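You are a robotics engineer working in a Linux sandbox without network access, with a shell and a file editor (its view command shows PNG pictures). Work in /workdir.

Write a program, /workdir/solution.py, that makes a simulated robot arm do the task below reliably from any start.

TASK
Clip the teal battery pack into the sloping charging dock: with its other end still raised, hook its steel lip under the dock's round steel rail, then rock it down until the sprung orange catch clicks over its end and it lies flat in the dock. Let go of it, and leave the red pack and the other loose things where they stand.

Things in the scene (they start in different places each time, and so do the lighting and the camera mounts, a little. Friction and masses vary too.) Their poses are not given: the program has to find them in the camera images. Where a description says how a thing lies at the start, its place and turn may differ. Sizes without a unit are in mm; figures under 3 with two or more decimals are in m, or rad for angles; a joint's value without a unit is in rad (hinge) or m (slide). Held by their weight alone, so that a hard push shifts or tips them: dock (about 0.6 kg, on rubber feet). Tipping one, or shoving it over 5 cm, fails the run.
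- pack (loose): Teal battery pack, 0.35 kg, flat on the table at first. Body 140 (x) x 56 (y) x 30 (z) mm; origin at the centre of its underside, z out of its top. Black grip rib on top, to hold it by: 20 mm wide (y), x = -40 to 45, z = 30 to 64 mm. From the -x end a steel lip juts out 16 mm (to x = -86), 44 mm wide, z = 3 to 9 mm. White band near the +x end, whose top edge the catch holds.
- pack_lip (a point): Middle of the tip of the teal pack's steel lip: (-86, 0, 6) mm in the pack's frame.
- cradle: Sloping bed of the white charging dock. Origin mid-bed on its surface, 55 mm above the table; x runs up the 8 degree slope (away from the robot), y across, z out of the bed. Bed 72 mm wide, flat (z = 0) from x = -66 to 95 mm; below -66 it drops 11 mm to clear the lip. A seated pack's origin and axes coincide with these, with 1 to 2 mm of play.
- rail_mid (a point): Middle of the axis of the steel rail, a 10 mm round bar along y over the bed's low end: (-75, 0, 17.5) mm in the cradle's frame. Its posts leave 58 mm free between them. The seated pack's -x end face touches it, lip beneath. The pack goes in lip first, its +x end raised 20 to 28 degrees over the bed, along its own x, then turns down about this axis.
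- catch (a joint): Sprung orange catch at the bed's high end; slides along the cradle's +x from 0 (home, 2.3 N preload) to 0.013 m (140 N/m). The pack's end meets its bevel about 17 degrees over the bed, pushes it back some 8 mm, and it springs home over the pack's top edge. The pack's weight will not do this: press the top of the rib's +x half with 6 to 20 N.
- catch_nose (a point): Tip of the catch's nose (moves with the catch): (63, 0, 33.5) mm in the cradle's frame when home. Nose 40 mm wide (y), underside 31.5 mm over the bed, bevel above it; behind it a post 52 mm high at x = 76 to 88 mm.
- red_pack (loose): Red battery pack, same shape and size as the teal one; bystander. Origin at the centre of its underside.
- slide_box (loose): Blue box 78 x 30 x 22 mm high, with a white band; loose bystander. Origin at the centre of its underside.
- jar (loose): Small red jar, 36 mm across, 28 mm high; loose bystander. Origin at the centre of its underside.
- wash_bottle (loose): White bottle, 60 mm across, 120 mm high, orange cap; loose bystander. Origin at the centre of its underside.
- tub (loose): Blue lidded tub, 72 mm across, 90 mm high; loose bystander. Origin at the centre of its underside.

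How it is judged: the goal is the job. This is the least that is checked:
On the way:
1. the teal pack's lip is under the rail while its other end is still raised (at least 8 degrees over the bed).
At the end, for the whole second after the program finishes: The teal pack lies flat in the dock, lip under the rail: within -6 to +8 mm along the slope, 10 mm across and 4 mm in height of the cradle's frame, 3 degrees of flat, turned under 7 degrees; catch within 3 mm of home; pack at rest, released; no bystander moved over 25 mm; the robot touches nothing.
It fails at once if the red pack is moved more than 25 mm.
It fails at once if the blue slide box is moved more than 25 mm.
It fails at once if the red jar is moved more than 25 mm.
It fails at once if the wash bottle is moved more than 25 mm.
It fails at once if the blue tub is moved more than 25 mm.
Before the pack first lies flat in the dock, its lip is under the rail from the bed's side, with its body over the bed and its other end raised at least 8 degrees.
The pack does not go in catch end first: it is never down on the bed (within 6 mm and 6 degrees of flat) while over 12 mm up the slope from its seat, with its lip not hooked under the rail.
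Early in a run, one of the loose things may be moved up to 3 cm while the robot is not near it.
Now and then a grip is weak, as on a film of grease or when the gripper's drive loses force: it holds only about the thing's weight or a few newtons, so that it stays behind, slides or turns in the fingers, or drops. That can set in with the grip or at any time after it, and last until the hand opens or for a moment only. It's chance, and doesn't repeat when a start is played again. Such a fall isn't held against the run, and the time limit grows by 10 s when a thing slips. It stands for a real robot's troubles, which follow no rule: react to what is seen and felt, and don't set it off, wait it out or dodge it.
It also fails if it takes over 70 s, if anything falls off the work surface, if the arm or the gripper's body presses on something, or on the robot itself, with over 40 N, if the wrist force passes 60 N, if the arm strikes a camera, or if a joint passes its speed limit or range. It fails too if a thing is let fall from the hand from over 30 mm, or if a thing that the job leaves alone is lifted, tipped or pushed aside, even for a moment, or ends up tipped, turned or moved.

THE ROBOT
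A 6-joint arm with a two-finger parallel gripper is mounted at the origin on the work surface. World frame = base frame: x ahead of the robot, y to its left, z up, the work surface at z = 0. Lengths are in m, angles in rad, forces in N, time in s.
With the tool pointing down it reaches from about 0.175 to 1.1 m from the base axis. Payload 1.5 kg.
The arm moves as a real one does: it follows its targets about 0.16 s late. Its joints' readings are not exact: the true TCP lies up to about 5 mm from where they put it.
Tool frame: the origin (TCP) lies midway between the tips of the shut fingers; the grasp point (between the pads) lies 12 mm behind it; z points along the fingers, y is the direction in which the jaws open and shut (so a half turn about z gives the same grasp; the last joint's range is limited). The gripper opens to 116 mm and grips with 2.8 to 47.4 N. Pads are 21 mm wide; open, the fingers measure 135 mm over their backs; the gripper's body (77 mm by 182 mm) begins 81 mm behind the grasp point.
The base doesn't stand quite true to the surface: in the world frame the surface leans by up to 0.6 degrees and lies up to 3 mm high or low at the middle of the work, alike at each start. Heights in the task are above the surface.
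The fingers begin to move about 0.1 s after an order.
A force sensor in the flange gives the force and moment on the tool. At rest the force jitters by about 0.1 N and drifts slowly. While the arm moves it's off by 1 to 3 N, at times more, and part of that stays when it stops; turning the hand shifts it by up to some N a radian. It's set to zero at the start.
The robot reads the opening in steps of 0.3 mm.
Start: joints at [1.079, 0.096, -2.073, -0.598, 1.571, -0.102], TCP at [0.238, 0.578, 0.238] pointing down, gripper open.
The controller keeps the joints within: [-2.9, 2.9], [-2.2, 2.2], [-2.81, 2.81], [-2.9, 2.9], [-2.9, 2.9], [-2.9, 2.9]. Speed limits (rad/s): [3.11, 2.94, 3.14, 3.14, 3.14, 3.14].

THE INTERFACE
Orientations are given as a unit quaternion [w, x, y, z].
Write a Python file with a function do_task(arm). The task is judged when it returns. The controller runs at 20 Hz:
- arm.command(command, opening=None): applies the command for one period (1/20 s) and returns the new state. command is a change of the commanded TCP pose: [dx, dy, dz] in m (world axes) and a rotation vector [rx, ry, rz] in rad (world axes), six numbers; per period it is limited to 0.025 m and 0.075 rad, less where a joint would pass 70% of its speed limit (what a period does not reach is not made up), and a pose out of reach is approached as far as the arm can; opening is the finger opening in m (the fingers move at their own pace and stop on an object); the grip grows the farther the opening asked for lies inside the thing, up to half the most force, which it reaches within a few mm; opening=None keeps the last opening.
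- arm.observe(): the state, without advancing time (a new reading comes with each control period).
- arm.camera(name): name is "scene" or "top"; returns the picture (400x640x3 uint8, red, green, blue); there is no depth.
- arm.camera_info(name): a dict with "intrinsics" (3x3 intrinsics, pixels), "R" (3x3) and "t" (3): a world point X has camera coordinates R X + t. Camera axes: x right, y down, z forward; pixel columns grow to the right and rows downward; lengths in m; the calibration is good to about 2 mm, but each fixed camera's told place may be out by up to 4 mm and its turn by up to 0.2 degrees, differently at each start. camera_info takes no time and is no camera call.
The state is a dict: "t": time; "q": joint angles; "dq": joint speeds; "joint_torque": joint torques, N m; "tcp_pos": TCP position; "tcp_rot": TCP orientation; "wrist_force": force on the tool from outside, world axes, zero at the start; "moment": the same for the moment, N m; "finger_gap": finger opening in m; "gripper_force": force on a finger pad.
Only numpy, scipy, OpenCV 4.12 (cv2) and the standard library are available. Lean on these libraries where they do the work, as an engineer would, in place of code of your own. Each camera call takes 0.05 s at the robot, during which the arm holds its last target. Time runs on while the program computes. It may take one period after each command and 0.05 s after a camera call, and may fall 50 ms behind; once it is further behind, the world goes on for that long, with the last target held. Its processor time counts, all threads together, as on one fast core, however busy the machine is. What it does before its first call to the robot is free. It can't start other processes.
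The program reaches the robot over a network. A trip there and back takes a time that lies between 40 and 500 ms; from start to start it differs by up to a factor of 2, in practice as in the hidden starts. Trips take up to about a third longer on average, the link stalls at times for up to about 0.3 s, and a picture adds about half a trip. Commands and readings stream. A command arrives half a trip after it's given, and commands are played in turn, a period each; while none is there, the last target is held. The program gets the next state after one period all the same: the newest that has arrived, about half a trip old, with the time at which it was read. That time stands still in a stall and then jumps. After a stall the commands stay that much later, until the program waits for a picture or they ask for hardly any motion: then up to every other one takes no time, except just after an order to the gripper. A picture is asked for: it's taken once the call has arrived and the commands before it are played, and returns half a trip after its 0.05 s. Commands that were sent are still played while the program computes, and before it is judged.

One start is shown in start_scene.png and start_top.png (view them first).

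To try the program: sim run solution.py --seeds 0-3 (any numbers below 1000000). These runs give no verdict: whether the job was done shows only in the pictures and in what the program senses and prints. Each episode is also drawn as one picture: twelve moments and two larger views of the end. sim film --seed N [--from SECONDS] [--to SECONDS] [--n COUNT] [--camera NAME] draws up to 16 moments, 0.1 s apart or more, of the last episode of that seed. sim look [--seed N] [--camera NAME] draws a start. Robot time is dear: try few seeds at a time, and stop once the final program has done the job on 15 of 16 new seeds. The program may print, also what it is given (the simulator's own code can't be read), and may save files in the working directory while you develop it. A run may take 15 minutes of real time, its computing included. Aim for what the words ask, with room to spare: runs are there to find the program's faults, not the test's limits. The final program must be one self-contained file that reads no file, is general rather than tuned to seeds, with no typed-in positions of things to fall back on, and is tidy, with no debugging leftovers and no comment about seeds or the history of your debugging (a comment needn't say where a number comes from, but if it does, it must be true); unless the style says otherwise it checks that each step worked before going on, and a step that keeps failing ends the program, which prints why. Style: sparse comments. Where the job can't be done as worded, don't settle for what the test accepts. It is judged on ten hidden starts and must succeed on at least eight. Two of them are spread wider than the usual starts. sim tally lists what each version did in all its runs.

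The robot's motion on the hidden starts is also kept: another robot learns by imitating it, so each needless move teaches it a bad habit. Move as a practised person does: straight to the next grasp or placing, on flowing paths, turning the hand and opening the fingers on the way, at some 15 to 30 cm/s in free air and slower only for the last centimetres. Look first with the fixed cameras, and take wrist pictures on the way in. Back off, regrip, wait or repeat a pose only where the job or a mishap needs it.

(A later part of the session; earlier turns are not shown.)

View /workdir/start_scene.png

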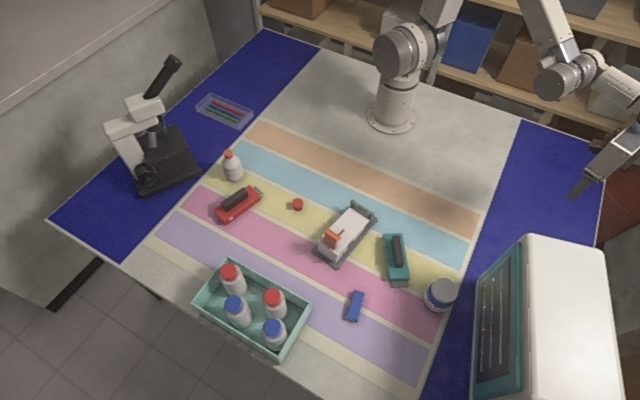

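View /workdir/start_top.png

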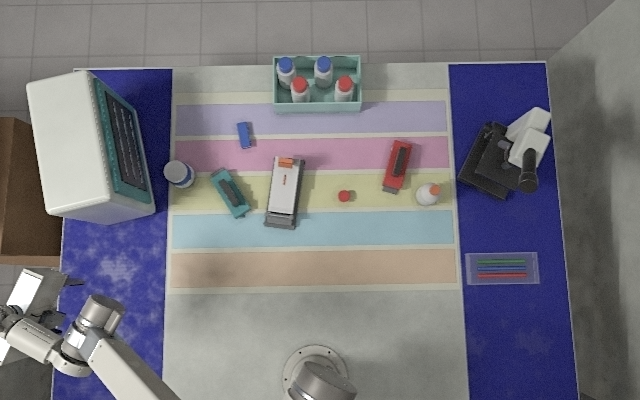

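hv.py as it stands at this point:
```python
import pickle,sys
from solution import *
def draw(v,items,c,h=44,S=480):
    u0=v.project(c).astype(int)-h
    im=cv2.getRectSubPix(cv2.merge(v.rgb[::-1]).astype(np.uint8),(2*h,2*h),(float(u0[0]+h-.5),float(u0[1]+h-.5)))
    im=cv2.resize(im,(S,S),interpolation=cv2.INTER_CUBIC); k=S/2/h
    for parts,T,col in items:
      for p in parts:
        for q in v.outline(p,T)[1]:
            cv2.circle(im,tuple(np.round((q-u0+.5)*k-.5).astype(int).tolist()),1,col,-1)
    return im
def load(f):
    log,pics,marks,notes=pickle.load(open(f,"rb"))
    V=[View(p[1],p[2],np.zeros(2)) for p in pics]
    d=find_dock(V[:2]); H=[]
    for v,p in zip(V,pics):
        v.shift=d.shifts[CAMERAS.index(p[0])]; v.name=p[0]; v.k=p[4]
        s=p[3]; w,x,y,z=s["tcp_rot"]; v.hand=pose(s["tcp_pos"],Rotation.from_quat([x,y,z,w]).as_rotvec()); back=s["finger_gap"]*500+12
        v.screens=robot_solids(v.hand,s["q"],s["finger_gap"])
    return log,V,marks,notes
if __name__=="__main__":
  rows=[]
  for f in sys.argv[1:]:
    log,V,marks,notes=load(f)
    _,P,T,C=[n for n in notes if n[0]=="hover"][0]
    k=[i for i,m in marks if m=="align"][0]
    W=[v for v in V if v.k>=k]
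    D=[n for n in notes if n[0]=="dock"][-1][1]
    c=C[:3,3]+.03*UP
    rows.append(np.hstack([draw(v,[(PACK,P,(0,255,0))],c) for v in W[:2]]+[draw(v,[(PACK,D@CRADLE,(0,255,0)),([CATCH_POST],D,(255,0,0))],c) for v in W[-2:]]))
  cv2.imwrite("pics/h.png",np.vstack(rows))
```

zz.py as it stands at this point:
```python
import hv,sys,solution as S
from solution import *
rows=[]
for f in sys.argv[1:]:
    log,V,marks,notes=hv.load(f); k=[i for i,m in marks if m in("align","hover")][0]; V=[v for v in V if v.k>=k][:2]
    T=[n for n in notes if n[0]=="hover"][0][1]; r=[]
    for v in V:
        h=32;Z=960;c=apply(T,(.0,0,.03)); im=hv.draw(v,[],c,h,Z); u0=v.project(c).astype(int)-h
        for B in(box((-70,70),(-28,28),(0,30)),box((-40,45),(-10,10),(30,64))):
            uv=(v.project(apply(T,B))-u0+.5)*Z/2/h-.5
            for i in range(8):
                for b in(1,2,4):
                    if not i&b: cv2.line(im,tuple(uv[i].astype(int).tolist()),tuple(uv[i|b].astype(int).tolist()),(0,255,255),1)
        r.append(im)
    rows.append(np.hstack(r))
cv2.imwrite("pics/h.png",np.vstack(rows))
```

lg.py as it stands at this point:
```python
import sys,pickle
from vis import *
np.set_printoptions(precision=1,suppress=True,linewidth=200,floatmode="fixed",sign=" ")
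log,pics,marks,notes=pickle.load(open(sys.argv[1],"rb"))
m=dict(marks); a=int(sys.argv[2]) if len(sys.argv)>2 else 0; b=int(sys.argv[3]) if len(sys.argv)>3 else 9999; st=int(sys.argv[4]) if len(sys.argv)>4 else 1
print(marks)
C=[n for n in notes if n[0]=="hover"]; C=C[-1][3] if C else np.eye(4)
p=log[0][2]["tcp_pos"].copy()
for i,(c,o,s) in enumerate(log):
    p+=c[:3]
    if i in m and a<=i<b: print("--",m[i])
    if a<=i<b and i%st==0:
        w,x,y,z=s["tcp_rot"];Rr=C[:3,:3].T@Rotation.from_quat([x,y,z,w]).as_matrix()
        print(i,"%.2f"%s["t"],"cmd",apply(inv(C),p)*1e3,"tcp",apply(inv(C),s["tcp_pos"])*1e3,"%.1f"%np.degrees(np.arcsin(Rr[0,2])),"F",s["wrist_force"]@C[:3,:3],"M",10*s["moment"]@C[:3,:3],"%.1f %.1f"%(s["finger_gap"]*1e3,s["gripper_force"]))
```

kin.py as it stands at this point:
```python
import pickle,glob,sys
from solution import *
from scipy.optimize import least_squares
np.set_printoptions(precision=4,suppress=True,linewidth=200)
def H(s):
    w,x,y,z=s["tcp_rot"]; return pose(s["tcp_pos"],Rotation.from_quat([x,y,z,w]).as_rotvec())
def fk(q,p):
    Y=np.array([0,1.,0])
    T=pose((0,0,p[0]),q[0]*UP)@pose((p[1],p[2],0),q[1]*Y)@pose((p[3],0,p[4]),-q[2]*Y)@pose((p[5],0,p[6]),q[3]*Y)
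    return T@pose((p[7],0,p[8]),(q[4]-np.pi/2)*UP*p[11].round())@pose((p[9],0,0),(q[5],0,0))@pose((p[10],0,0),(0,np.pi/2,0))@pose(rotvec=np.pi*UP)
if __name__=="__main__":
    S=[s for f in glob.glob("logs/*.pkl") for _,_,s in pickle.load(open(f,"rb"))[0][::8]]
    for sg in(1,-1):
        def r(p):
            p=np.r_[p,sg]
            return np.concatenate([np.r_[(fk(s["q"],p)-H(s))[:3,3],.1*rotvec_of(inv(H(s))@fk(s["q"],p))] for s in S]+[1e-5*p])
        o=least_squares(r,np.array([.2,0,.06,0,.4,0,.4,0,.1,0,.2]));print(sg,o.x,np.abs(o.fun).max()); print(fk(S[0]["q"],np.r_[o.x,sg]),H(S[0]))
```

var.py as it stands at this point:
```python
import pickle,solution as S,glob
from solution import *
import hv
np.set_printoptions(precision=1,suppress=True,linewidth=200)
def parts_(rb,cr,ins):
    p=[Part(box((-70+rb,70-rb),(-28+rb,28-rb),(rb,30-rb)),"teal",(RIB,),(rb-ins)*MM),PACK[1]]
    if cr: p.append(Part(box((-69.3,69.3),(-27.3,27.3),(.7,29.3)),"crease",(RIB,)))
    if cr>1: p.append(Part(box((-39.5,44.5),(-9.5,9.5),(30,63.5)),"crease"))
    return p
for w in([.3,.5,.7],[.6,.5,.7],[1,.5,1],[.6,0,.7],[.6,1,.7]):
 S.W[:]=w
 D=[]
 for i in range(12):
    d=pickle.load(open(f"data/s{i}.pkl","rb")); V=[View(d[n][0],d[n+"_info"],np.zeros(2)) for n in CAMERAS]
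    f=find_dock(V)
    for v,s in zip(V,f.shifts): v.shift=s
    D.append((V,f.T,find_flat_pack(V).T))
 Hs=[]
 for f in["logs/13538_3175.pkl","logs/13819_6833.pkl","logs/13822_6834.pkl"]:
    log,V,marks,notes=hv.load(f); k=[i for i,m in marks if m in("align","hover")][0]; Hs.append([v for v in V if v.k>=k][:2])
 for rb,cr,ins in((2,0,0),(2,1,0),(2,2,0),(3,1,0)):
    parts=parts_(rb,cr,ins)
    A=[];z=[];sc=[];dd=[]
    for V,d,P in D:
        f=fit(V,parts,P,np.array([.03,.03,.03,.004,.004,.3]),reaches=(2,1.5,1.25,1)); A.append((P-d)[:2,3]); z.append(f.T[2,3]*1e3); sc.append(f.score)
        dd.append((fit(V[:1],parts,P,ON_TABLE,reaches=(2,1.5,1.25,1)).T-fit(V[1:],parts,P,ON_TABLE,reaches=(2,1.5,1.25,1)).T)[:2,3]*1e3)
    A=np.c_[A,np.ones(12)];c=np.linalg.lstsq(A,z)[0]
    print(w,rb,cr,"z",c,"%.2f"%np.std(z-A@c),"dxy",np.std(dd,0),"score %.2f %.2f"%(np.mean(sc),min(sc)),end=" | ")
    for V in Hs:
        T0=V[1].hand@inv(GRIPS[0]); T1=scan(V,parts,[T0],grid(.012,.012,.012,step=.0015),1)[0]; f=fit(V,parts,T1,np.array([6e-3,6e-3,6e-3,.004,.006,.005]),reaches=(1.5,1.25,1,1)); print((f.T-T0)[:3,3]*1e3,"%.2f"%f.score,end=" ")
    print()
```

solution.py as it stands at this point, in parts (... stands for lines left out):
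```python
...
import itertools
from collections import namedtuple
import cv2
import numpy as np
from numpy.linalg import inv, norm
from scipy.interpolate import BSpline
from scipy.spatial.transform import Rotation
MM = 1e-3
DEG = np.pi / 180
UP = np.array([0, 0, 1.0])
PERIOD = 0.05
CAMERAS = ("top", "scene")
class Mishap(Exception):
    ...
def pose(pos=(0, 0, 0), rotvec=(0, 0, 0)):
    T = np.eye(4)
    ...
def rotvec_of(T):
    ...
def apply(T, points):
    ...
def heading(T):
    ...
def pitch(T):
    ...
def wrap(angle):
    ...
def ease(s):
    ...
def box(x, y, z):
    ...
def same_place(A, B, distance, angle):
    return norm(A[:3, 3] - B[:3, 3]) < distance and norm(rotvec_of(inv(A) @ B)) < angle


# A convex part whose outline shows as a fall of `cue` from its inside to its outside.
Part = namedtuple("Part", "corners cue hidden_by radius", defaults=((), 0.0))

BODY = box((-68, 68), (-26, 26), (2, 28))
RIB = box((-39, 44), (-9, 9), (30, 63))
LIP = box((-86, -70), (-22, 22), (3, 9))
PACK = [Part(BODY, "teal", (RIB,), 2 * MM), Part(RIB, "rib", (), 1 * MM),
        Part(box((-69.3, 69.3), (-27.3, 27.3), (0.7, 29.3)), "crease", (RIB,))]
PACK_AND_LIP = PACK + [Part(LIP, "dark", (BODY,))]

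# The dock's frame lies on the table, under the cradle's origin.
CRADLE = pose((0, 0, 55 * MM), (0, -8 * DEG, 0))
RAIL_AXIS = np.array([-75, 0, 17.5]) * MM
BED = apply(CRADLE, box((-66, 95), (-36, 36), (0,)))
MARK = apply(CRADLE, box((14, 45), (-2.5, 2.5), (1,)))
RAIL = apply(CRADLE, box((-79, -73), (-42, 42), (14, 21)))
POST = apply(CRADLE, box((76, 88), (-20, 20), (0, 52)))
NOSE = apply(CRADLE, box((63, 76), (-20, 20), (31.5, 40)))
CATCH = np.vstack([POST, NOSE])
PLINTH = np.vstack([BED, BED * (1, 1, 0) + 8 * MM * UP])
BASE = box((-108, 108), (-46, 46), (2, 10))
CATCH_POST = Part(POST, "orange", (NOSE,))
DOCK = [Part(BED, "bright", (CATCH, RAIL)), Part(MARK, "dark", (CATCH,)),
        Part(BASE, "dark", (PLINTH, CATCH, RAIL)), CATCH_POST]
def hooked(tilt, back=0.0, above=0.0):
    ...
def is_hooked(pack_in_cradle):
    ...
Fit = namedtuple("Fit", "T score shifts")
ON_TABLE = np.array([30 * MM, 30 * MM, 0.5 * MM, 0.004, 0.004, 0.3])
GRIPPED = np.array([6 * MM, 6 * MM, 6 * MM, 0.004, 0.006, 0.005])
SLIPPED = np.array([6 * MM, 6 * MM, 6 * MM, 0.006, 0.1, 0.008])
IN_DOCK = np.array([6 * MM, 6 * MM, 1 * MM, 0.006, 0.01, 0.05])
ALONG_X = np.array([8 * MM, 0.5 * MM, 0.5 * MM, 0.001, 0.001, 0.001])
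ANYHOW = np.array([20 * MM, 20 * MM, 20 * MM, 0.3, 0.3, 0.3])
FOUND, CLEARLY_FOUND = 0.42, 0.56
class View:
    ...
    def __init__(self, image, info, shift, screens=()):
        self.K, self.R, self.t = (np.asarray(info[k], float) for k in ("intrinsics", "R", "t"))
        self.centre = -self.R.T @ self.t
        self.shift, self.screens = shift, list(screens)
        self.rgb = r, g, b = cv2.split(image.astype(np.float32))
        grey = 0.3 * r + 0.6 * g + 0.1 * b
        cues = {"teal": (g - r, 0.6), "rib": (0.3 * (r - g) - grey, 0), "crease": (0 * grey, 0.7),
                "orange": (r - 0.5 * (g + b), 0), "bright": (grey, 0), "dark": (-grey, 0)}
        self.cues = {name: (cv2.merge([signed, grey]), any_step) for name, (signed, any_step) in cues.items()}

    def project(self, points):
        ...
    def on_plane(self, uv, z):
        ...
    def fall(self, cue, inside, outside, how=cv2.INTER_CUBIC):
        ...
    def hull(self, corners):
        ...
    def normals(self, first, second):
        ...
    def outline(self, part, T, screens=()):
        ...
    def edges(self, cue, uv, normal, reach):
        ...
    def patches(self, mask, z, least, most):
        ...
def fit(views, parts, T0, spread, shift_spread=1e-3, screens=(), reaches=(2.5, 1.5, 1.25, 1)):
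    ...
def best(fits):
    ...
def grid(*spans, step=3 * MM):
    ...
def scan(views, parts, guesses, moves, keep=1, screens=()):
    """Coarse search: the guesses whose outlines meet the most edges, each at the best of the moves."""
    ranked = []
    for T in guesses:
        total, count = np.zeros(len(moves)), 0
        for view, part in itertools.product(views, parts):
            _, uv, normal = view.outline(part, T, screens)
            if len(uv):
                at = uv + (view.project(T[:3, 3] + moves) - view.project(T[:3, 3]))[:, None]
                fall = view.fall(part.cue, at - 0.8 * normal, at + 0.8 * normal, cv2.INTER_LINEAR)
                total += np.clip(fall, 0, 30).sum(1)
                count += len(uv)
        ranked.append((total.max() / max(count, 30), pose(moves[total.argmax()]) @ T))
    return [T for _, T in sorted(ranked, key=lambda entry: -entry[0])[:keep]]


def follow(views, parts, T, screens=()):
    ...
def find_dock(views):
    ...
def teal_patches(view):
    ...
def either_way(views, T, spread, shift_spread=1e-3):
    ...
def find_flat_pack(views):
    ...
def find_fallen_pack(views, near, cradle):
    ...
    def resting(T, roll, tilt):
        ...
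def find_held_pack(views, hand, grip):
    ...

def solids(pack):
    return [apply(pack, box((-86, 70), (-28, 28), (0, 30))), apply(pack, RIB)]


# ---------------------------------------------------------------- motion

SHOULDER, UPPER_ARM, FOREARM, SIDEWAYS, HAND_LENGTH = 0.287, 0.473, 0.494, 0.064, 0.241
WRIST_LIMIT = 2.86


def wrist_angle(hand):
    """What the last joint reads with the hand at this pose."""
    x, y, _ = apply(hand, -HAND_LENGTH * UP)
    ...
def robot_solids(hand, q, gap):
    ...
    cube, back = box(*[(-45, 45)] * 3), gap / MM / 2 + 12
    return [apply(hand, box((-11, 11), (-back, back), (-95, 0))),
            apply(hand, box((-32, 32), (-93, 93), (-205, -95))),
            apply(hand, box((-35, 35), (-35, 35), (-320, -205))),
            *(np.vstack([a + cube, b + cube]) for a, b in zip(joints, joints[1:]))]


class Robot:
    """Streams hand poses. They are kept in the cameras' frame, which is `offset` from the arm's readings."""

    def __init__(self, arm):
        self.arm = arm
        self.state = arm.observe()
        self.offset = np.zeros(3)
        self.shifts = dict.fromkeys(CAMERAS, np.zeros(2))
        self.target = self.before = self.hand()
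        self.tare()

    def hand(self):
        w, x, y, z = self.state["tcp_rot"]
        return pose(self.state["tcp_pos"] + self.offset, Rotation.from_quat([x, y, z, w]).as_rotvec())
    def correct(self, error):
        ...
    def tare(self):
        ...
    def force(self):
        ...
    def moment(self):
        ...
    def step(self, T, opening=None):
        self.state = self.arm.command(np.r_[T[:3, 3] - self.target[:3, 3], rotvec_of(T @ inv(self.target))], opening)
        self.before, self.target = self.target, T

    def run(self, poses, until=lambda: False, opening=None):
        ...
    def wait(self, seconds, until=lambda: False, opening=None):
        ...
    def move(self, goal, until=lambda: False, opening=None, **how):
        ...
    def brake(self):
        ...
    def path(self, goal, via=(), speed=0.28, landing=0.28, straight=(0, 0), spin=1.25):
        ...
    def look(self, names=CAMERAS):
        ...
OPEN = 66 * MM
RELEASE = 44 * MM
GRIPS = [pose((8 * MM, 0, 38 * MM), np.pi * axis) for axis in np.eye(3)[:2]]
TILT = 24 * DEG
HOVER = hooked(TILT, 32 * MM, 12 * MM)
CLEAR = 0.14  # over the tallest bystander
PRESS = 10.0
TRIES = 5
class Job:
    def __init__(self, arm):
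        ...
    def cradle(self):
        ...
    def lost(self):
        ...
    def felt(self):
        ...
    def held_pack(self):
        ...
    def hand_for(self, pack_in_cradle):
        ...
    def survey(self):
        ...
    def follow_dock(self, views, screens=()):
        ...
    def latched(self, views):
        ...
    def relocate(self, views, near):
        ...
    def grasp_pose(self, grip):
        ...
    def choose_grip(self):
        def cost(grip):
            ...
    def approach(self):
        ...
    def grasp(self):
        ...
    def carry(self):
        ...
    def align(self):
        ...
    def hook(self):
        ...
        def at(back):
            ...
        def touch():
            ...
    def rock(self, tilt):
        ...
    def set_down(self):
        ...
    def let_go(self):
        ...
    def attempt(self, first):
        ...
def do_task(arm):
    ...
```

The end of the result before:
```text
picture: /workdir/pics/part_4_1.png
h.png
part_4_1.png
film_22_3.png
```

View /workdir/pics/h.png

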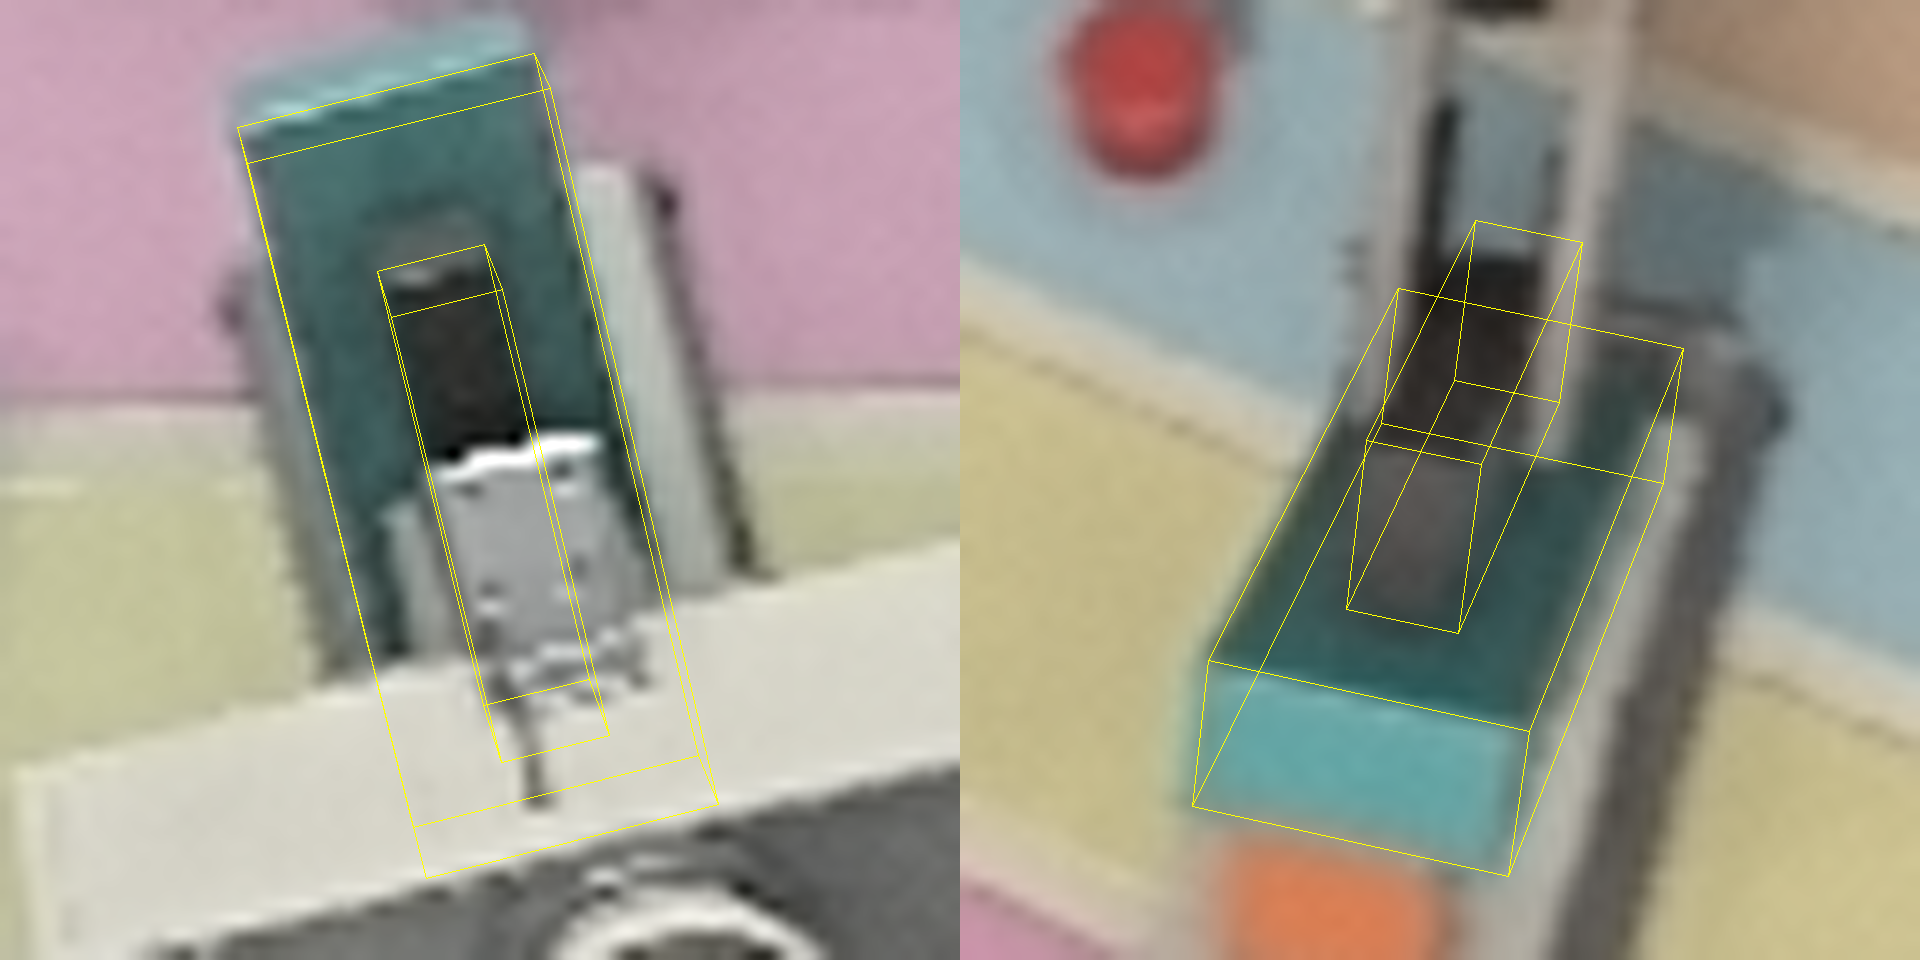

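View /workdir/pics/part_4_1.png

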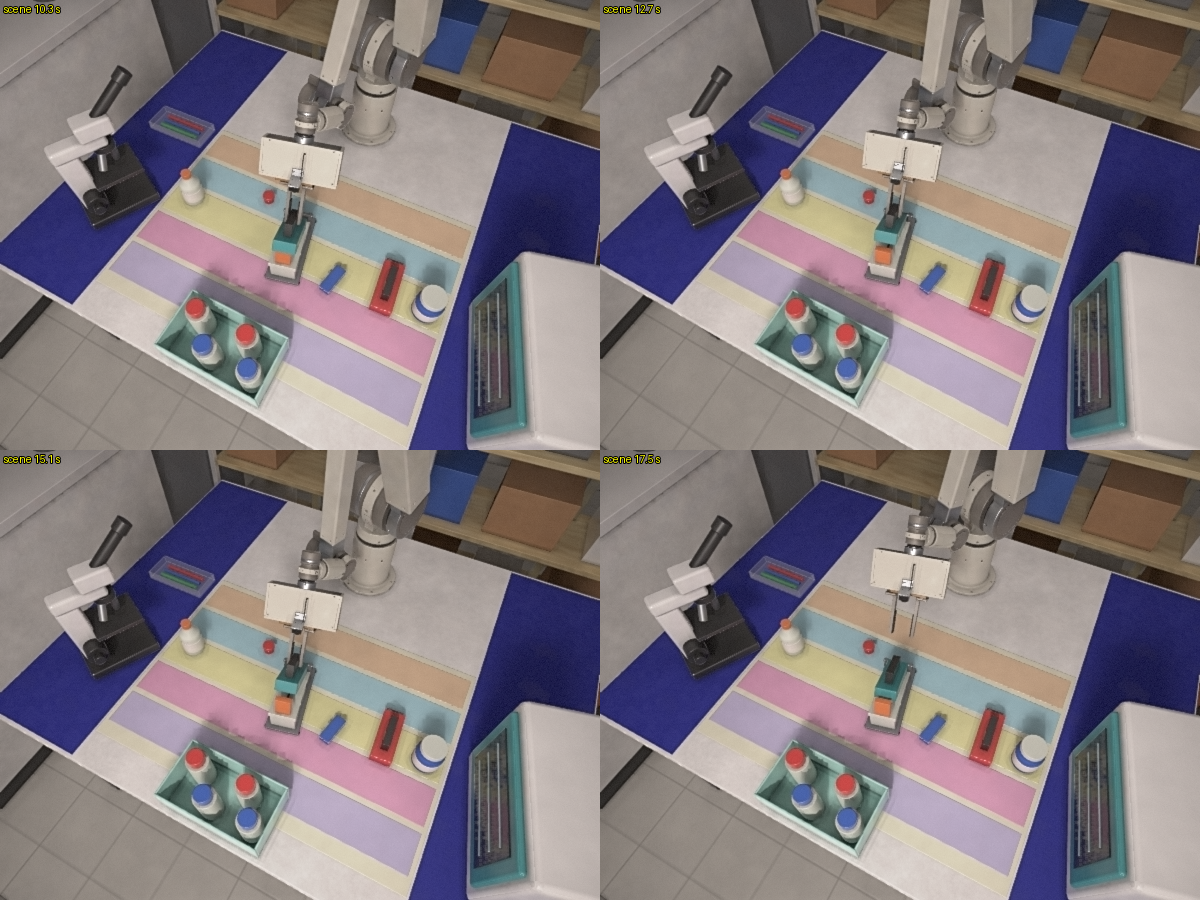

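```bash
cd /workdir; python3 - <<'E'
s=open("solution.py").read()
s=s.replace('''        cues = {"teal": (g - r, 0.6),''','''        teal = 30 * np.clip((g - r - np.maximum(b - g, 0)) / (g + r + 10) / 0.14 - 0.15, 0, 1)
        colour = cv2.max(r, cv2.max(g, b)) - cv2.min(r, cv2.min(g, b))
        cues = {"teal": (teal, 0), "not teal": (-teal, 0), "steel": (-colour, 0.4), "body": (g - r, 0.6),''')
s=s.replace('''PACK = [Part(BODY, "teal", (RIB,), 2 * MM),''','''PACK_COLOUR = [Part(BODY, "teal", (RIB,), 2 * MM), Part(RIB, "not teal", (), 1 * MM)]
PACK = [Part(BODY, "body", (RIB,), 2 * MM),''')
s=s.replace('Part(LIP, "dark", (BODY,))','Part(LIP, "steel", (BODY,))')
s=s.replace('''                fall = view.fall(part.cue, at - 0.8 * normal, at + 0.8 * normal, cv2.INTER_LINEAR)
''','''                across = normal * (1.6 if "teal" in part.cue else 0.7)
                fall = view.fall(part.cue, at - across, at + across, cv2.INTER_LINEAR)
''')
open("solution.py","w").write(s)
E
cat > hs.py <<'E'
import hv,glob,pickle,time
from solution import *
np.set_printoptions(precision=1,suppress=True,linewidth=200,floatmode="fixed",sign=" ")
def colour(V,T):
    a=[]
    for v,p in itertools.product(V,PACK_COLOUR):
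        _,uv,n=v.outline(p,T)
        if len(uv): a.append(v.fall(p.cue,(uv-1.6*n)[None],(uv+1.6*n)[None])[0])
    return np.concatenate(a).mean()/30
for f,gi in(("13538_3175",0),("13819_6833",0),("14257_9304",0),("13822_6834",0),("14262_9307",0),("14259_9297",0),("14256_9299",1)):
    log,V,marks,notes=hv.load(f"logs/{f}.pkl"); k=[i for i,m in marks if m in("align","hover")][0]; V=[v for v in V if v.k>=k][:2]
    T0=V[1].hand@inv(GRIPS[gi]); t=time.process_time()
    T1,=scan(V,PACK_COLOUR,[T0],grid(.024,.018,.015))
    T2,=scan(V,PACK_COLOUR+PACK,[T1],grid(.006,.0045,.0075,step=.0015))
    a=fit(V,PACK,T2,GRIPPED,reaches=(1.5,1.25,1)); t=time.process_time()-t
    b=fit(V,PACK,a.T,SLIPPED,reaches=(1.5,1.25,1,1))
    print(f,(T1-T0)[:3,3]*1e3,(T2-T0)[:3,3]*1e3,(a.T-T0)[:3,3]*1e3,"%.2f %.2f"%(a.score,colour(V,a.T)),"| %.1f %.2f %.2f"%(rotvec_of(inv(T0)@b.T)[1]/DEG,b.score,colour(V,b.T)),"t %.2f"%t)
    o=[]
    for ang in(-12,-8,-4,0,4,8,12):
        Ta=T0@pose((.008,0,.05),(0,ang*DEG,0))@pose((-.008,0,-.05))
        T1,=scan(V,PACK_COLOUR,[Ta],grid(.024,.018,.015)); T2,=scan(V,PACK_COLOUR+PACK,[T1],grid(.006,.0045,.0075,step=.0015)); a=fit(V,PACK,T2,GRIPPED,reaches=(1.5,1.25,1))
        o.append("%d: %.2f %.2f"%(ang,a.score,colour(V,a.T)))
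    print("     ",o)
E
python3 hs.py
```

```text
13538_3175 [-6.0  9.0 -6.0] [ 0.0  7.5 -1.5] [-0.5  7.6 -3.4] 0.72 0.55 | 2.0 0.74 0.54 t 0.03
      ['-12: 0.46 0.50', '-8: 0.54 0.47', '-4: 0.61 0.51', '0: 0.72 0.55', '4: 0.71 0.55', '8: 0.66 0.60', '12: 0.57 0.58']
13819_6833 [-6.0  9.0 -6.0] [-1.5  7.5 -6.0] [-1.9  7.7 -5.8] 0.66 0.57 | 3.0 0.68 0.58 t 0.03
      ['-12: 0.50 0.58', '-8: 0.56 0.51', '-4: 0.60 0.54', '0: 0.66 0.57', '4: 0.69 0.59', '8: 0.64 0.59', '12: 0.55 0.57']
14257_9304 [-9.0  9.0 -9.0] [-3.0  7.5 -6.0] [-3.0  7.8 -7.2] 0.68 0.56 | 2.4 0.71 0.55 t 0.03
      ['-12: 0.49 0.51', '-8: 0.54 0.55', '-4: 0.59 0.57', '0: 0.68 0.56', '4: 0.69 0.57', '8: 0.66 0.59', '12: 0.56 0.64']
13822_6834 [ 0.0  0.0 -9.0] [ 3.0 -1.5 -9.0] [ 5.0 -0.6 -7.7] 0.66 0.59 | -0.4 0.67 0.59 t 0.03
      ['-12: 0.43 0.52', '-8: 0.56 0.60', '-4: 0.64 0.63', '0: 0.66 0.59', '4: 0.63 0.69', '8: 0.49 0.64', '12: 0.50 0.62']
14262_9307 [ 0.0  0.0 -3.0] [ 1.5 -1.5 -7.5] [ 4.2 -0.5 -5.2] 0.69 0.60 | -0.2 0.69 0.60 t 0.03
      ['-12: 0.49 0.56', '-8: 0.57 0.60', '-4: 0.64 0.63', '0: 0.69 0.60', '4: 0.59 0.59', '8: 0.52 0.64', '12: 0.50 0.62']
14259_9297 [-9.0 12.0  0.0] [-3.0  9.0  4.5] [-3.6 10.3  6.6] 0.46 0.48 | 3.0 0.51 0.51 t 0.03
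      ['-12: 0.37 0.43', '-8: 0.35 0.48', '-4: 0.38 0.50', '0: 0.46 0.48', '4: 0.53 0.47', '8: 0.58 0.45', '12: 0.50 0.51']
14256_9299 [ 18.0  12.0   6.0] [ 19.5  12.0   9.0] [ 19.5  12.1   8.0] 0.70 0.66 | 0.4 0.71 0.66 t 0.03
      ['-12: 0.60 0.46', '-8: 0.61 0.55', '-4: 0.65 0.61', '0: 0.70 0.66', '4: 0.68 0.66', '8: 0.68 0.69', '12: 0.60 0.68']
```

```bash
cd /workdir; cat > zz.py <<'E'
import hv,sys,solution as S
from solution import *
def wire(v,T,c,h=32,Z=960,boxes=(box((-70,70),(-28,28),(0,30)),box((-40,45),(-10,10),(30,64)))):
    im=hv.draw(v,[],c,h,Z); u0=v.project(c).astype(int)-h
    for B in boxes:
        uv=(v.project(apply(T,B))-u0+.5)*Z/2/h-.5
        for i in range(8):
            for b in(1,2,4):
                if not i&b: cv2.line(im,tuple(uv[i].astype(int).tolist()),tuple(uv[i|b].astype(int).tolist()),(0,255,255),1)
    return im
if __name__=="__main__":
  rows=[]
  for f in sys.argv[1:]:
    log,V,marks,notes=hv.load(f); k=[i for i,m in marks if m in("align","hover")][0]; V=[v for v in V if v.k>=k][:2]
    T=[n for n in notes if n[0]=="hover"][0][1]
    rows.append(np.hstack([wire(v,T,apply(T,(0,0,.03))) for v in V]))
  cv2.imwrite("pics/h.png",np.vstack(rows))
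E
python3 - <<'E'
from zz import *
log,V,marks,notes=hv.load("logs/14259_9297.pkl");print(marks); V=V[3:7]
rows=[]
for W in(V[:2],V[2:]):
    T=pose((-.0036,.006,0.0))@W[1].hand@inv(GRIPS[0]); rows.append(np.hstack([wire(v,T,apply(T,(0,0,.03))) for v in W]))
cv2.imwrite("pics/h.png",np.vstack(rows))
E
python3 lg.py logs/14259_9297.pkl 70 175 4
```

View /workdir/pics/h.png

```text
[(0, 'approach'), (57, 'grasp'), (77, 'close'), (86, 'carry'), (161, 'align'), (177, 'hook'), (234, 'rock'), (272, 'press'), (313, 'release')]
[(0, 'approach'), (57, 'grasp'), (77, 'close'), (86, 'carry'), (161, 'align'), (177, 'hook'), (234, 'rock'), (272, 'press'), (313, 'release')]
72 4.59 cmd [-39.5 296.9  -6.6] tcp [-30.0 294.0  37.6] -7.9 F [-4.1 -5.5 -0.5] M [-2.1  1.7 -0.1] 66.1 0.0
76 4.81 cmd [-40.2 296.9 -11.1] tcp [-33.1 294.8   3.7] -8.0 F [-4.6 -6.2  0.3] M [-2.1  1.7 -0.0] 66.1 0.0
-- close
80 4.99 cmd [-40.2 296.9 -11.1] tcp [-34.7 296.6  -6.7] -7.9 F [-3.9 -6.1  0.5] M [-2.3  1.5 -0.0] 52.8 0.0
84 5.21 cmd [-40.2 296.9 -11.1] tcp [-37.5 298.1  -8.5] -7.9 F [-4.3 -5.0  1.9] M [ 0.3  1.5 -0.2] 24.7 0.5
-- carry
88 5.41 cmd [-38.6 296.8  -0.3] tcp [-37.8 298.1  -8.6] -7.8 F [-4.7 -7.4  9.2] M [-5.1  4.6  0.2] 21.0 22.0
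92 5.58 cmd [-30.8 292.8  50.9] tcp [-37.9 298.1  -8.5] -7.9 F [-3.7 -5.5 -2.1] M [-1.0 -0.1 -0.2] 21.0 22.1
96 5.81 cmd [-22.0 279.3  97.5] tcp [-39.9 296.0  20.6] -8.8 F [-4.5 -4.9 -4.0] M [-1.7  1.6 -0.2] 21.0 22.1
100 6.01 cmd [-16.0 261.2 120.2] tcp [-35.3 288.5  70.4] -9.1 F [-5.3 -4.8 -2.6] M [-2.1  2.2  0.1] 21.0 22.1
104 6.21 cmd [-11.6 240.8 128.6] tcp [-26.2 273.5 104.9] -10.5 F [-5.3 -5.2 -2.5] M [-1.5  1.3  0.1] 21.0 22.1
108 6.40 cmd [ -8.3 221.4 130.2] tcp [-21.2 255.0 119.4] -12.3 F [-5.4 -3.6 -2.9] M [-1.4  0.9  0.1] 21.0 22.1
112 6.59 cmd [ -5.3 203.6 131.6] tcp [-17.6 235.9 123.6] -13.8 F [-4.9 -3.0 -3.0] M [-1.7  0.4  0.3] 21.0 22.1
116 6.80 cmd [ -2.4 186.7 132.9] tcp [-12.3 217.0 126.4] -14.4 F [-5.0 -1.6 -3.1] M [-1.8  0.3  0.4] 21.0 22.1
120 7.01 cmd [   0.3  170.4  134.2] tcp [ -6.5 199.3 130.2] -13.9 F [-3.5 -1.2 -2.4] M [-2.6 -0.1  0.6] 21.0 22.1
124 7.21 cmd [   3.1  154.3  135.4] tcp [ -4.1 182.7 131.0] -12.2 F [-2.9 -0.1 -2.5] M [-3.1 -0.2  0.6] 21.0 22.1
128 7.40 cmd [   5.8  138.0  136.7] tcp [ -1.2 167.1 132.2] -9.3 F [-1.5  0.2 -1.6] M [-3.7  0.0  0.6] 21.0 22.1
132 7.61 cmd [   8.6  121.4  137.9] tcp [   1.9  150.2  133.4] -5.0 F [-0.9  0.5 -2.7] M [-4.1  0.9  0.6] 21.0 22.1
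136 7.80 cmd [  11.6  103.9  139.3] tcp [   4.8  134.4  134.5] -0.3 F [ 0.7  0.6 -2.2] M [-4.4  1.6  0.5] 21.0 22.1
140 8.01 cmd [  14.8   85.0  140.7] tcp [   8.3  116.7  137.0] 5.5 F [ 1.2 -0.6 -2.6] M [-4.5  2.7  0.2] 21.0 22.1
144 8.21 cmd [  18.4   63.6  142.4] tcp [  12.4   99.7  140.9] 11.0 F [ 1.1 -0.5 -1.1] M [-3.9  3.9  0.1] 21.0 22.1
148 8.41 cmd [  22.6   36.8  142.1] tcp [  15.5   79.8  141.9] 16.1 F [ 3.0 -1.6 -2.0] M [-3.2  5.0 -0.1] 21.0 22.1
152 8.60 cmd [  24.7    6.2  122.9] tcp [  19.3   57.5  142.9] 20.2 F [ 4.0 -2.7 -2.5] M [-2.3  5.6 -0.5] 21.0 22.1
156 8.80 cmd [  22.4    0.1  100.2] tcp [  24.2   28.4  137.0] 23.3 F [ 4.6 -2.6 -1.2] M [-1.6  5.1 -0.9] 21.0 22.1
160 9.00 cmd [21.7 -0.0 95.0] tcp [  21.3    9.4  110.8] 23.6 F [ 3.7 -4.5 -1.5] M [-1.7  6.6 -1.2] 21.0 22.1
-- align
164 9.87 cmd [21.7 -0.2 94.8] tcp [ 21.8   0.5  95.8] 24.1 F [ 3.7 -4.0 -2.1] M [-1.1  6.4 -1.1] 21.0 22.1
168 10.07 cmd [20.3 -5.7 89.5] tcp [ 21.9   0.4  95.8] 24.1 F [ 3.9 -4.0 -1.5] M [-1.0  6.4 -0.9] 21.0 22.1
172 10.27 cmd [ 18.8 -11.3  84.2] tcp [24.5 -3.3 96.4] 25.8 F [ 3.5 -3.5 -1.8] M [-0.8  6.6 -0.9] 21.0 22.1
```

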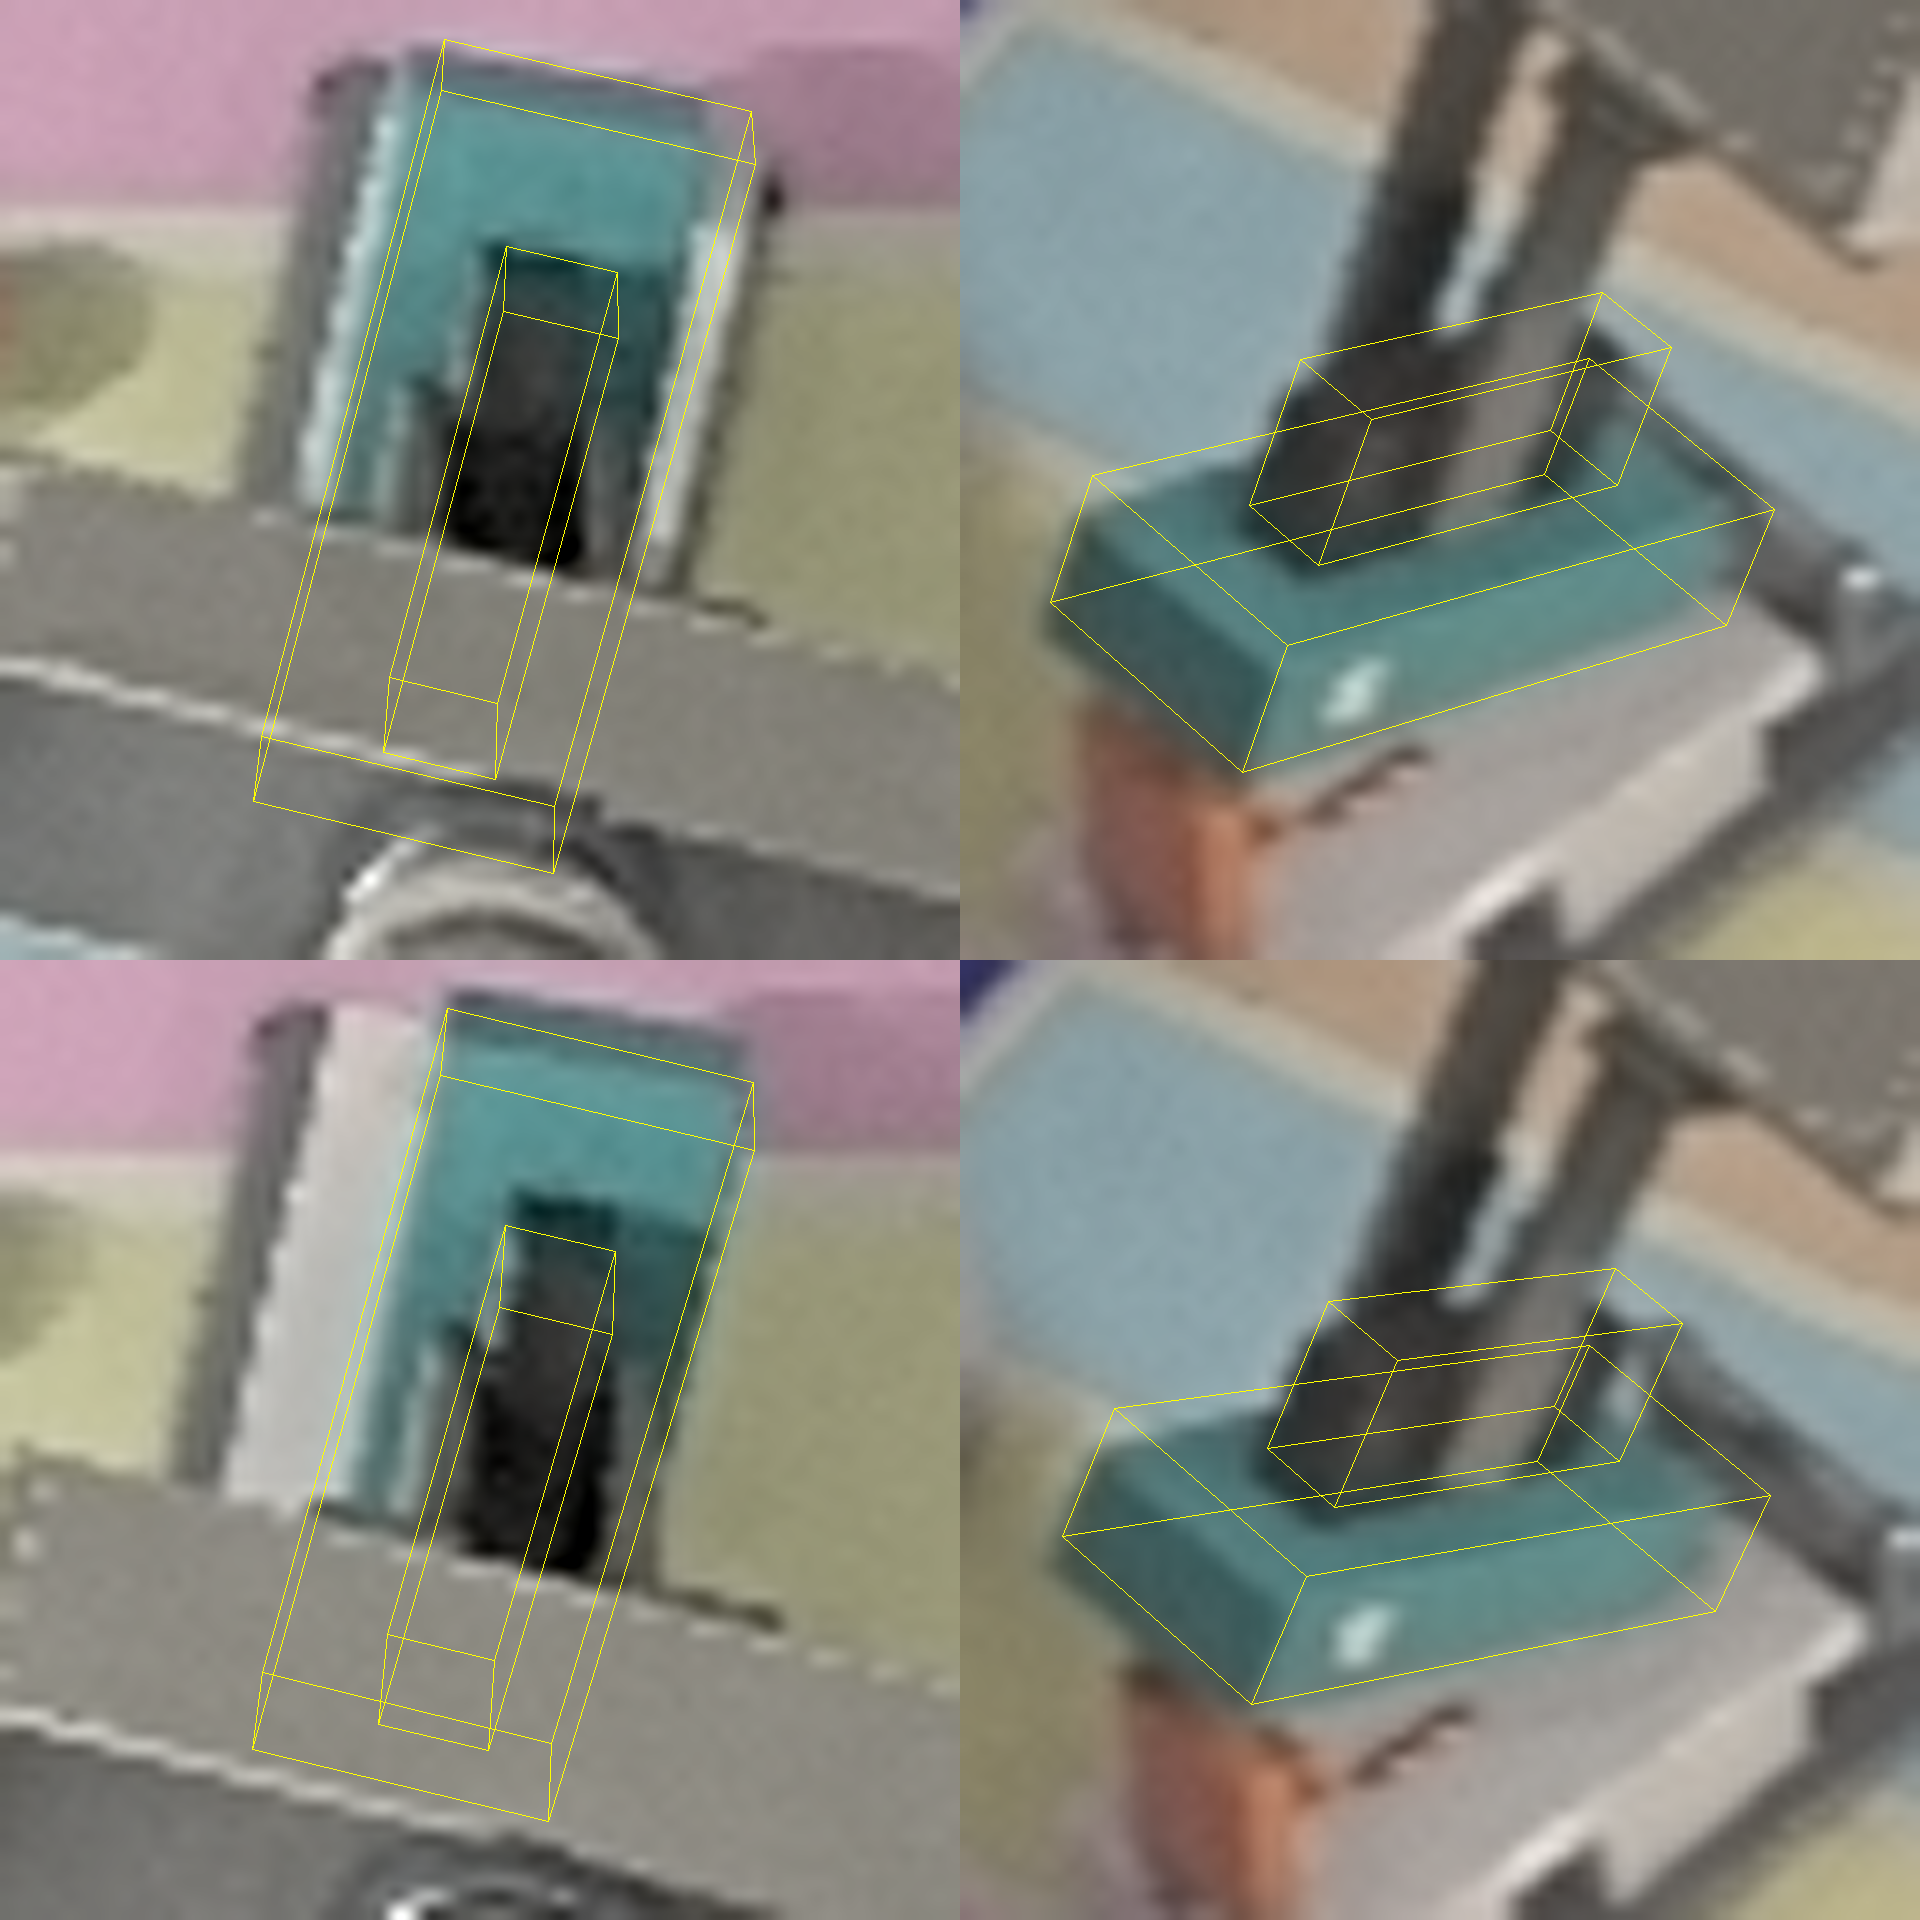

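```bash
cd /workdir; python3 - <<'E'
s=open("solution.py").read()
a=s.index("SHOULDER, UPPER_ARM"); b=s.index("class Robot:")
s=s[:a]+'''# Each joint's place in the link before it and its axis; then the hand on the last link.
SIDEWAYS, HAND_LENGTH = 0.0639, 0.2414
LINKS = [((0, 0, 0.287), (0, 0, 1)), ((0, SIDEWAYS, 0), (0, 1, 0)), ((0, 0, 0.4728), (0, -1, 0)),
         ((0, 0, 0.4937), (0, 1, 0)), ((0, 0, 0.1685), (0, 0, 1)), ((0, 0, 0), (0, -1, 0))]
HAND = pose(rotvec=-np.pi / 2 * UP) @ pose((HAND_LENGTH, 0, 0), (0, np.pi / 2, 0)) @ pose(rotvec=np.pi * UP)
WRIST_LIMIT = 2.88
# Friction holds a reversing joint back by this angle, until the servo has made it up.
LOST_MOTION = np.array([6, 7, 9, 4, 2, 2]) * 1e-3
SERVO_RECOVERY = 0.25


def kinematics(q):
    """The hand's pose, the joints' places and the Jacobian."""
    T, places, axes = np.eye(4), [], []
    for angle, (place, axis) in zip(q, LINKS):
        T = T @ pose(place, angle * np.array(axis))
        places.append(T[:3, 3])
        axes.append(T[:3, :3] @ axis)
    T = T @ HAND
    return T, places, np.c_[np.cross(axes, T[:3, 3] - places), axes].T


def difference(A, B):
    return np.r_[A[:3, 3] - B[:3, 3], rotvec_of(A @ inv(B))]


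def wrist_angle(hand):
    """What the last joint reads with the hand at this pose."""
    x, y, _ = apply(hand, -HAND_LENGTH * UP)
    base = np.arctan2(y, x) - np.arcsin(SIDEWAYS / np.hypot(x, y))
    return np.arctan2(*(np.array([np.sin(base), -np.cos(base), 0]) @ hand[:3, :2]))


def robot_solids(hand, q, gap):
    """Rough shapes of the fingers, the gripper and the links that can come into view."""
    joints = kinematics(q)[1][2:5]
    cube, back = box(*[(-45, 45)] * 3), gap / MM / 2 + 12
    return [apply(hand, box((-11, 11), (-back, back), (-95, 0))),
            apply(hand, box((-45, 0), (-16, 16), (-130, -85))),
            apply(hand, box((-32, 32), (-93, 93), (-205, -95))),
            apply(hand, box((-35, 35), (-35, 35), (-300, -205))),
            *(np.vstack([a + cube, b + cube]) for a, b in zip(joints, joints[1:]))]


'''+s[b:]
s=s.replace('''        self.target = self.before = self.hand()
        self.tare()
''','''        self.target = self.before = self.hand()
        self.q = np.array(self.state["q"])
        self.drag, self.boost, self.lead = np.zeros((3, 6))
        self.precise = False
        self.tare()
''')
s=s.replace('''        self.state = self.arm.command(np.r_[T[:3, 3] - self.target[:3, 3], rotvec_of(T @ inv(self.target))], opening)
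''','''        """One period. In precise work a joint that reverses is led by its lost motion."""
        reached, _, J = kinematics(self.q)
        dq = np.linalg.solve(J, difference(pose(-self.offset) @ T, reached))
        drag = np.clip(self.drag + dq / 1e-3, -0.5, 0.5)
        self.boost = self.boost * np.exp(-PERIOD / SERVO_RECOVERY) + self.precise * LOST_MOTION * (drag - self.drag)
        lead = J @ self.boost
        self.state = self.arm.command(difference(T, self.target) + lead - self.lead, opening)
        self.q, self.drag, self.lead = self.q + dq, drag, lead
''')
open("solution.py","w").write(s)
E
python3 - <<'E'
from kin import *
log=pickle.load(open("logs/14256_9299.pkl","rb"))[0]
print(max(norm(difference(kinematics(s["q"])[0],H(s))) for _,_,s in log))
E
cat > ident.py <<'E'

def do_task(arm):
    global LOST_MOTION
    L0=LOST_MOTION.copy()
    R=Robot(arm); R.look(["top"])
    G=pose((0.58,0.1,0.2),(0,0,-.2))@pose(rotvec=(0,-8*DEG,0))
    at=lambda a,b: G@hooked(a,b)@GRIPS[0]
    R.move(at(TILT,0.016),via=[(0.27,0.2,0.28)]); R.wait(.5)
    for sc in (0,.6,1,1.4):
        LOST_MOTION=L0*sc; R.precise=True
        R.move(at(TILT,0),speed=0.02,landing=.006); R.wait(0.2)
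        o=[]
        for k in range(1,39):
            R.step(at(TILT*(1-ease(k/38)),0)); P=inv(G)@R.hand()@inv(GRIPS[0]); o.append((apply(P,RAIL_AXIS)-RAIL_AXIS)*1e3)
        print(sc); print(np.array(o)[3::2].T.round(1))
        R.precise=False
        if sc<1.4: R.move(at(TILT,0.016),speed=0.1,spin=0.7); R.wait(.4)
E
cat solution.py ident.py wrap.py > t.py; sim run t.py --seeds 5
```

```text
0.000123928538001081
seed 5: ran (22.66 s)
  peaks (forces smoothed over 0.04 s; joint_speed as a share of its limit): {'wrist_N': 1.36, 'joint_speed': 0.29}
  printed:
    0
    [[ 0.4  0.4  0.5 -2.2 -4.9 -3.2 -1.8 -1.7 -1.9 -1.7 -1.5 -0.9 -0.6 -0.5 -0.5 -0.5 -0.4 -0.3]
     [ 0.5  0.5  0.5  0.5  1.3  1.9  2.   1.9  1.9  1.9  2.   2.1  2.1  2.1  2.1  2.1  2.1  1.9]
     [ 0.7  0.7  1.  -0.8 -2.5 -1.2 -0.2 -0.2 -0.3  0.   0.9  2.7  3.4  3.5  3.4  3.4  3.4  3.1]]
    0.6
    [[ 0.4  0.4  0.4 -1.9 -2.  -0.6 -0.  -0.3 -0.6 -0.6 -0.3  0.1  0.3  0.3  0.4  0.5  0.5  0.6]
     [ 0.5  0.5  0.5  0.7  1.4  1.5  1.3  1.2  1.3  1.3  1.4  1.5  1.5  1.5  1.5  1.5  1.5  1.4]
     [ 0.7  0.7  0.9 -0.7 -0.6  0.3  0.7  0.5  0.2  0.4  1.4  2.7  3.2  3.5  3.6  3.7  3.8  3.6]]
    1
    [[ 0.4  0.4  0.3 -0.9 -0.2  0.4  0.5  0.4  0.7 -0.2 -0.2  0.2  0.5  0.6  0.7  0.8  0.9  0.9]
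     [ 0.5  0.5  0.5  1.   1.2  1.2  1.1  0.8  0.9  0.8  0.8  0.9  1.   1.   1.   1.   1.   1. ]
     [ 0.7  0.7  0.8  0.   0.5  0.9  1.   0.8  1.   0.5  0.9  1.9  2.6  3.1  3.4  3.6  3.7  3.8]]
    1.4
    [[0.4 0.4 0.5 0.6 1.4 1.6 1.3 0.8 0.3 0.1 0.1 0.2 0.4 0.5 0.6 0.7 0.8 0.8]
     [0.4 0.4 0.6 0.9 1.  0.8 0.6 0.6 0.7 0.8 0.9 0.9 1.  1.  1.  1.1 1.1 1. ]
     [0.7 0.7 0.9 0.9 1.4 1.5 1.3 1.  0.5 0.6 1.  1.7 2.3 2.8 3.3 3.5 3.7 3.5]]
    logs/14475_13129.pkl
seed 5 drawn, picture: /workdir/pics/film_23_5.png
1 run
```

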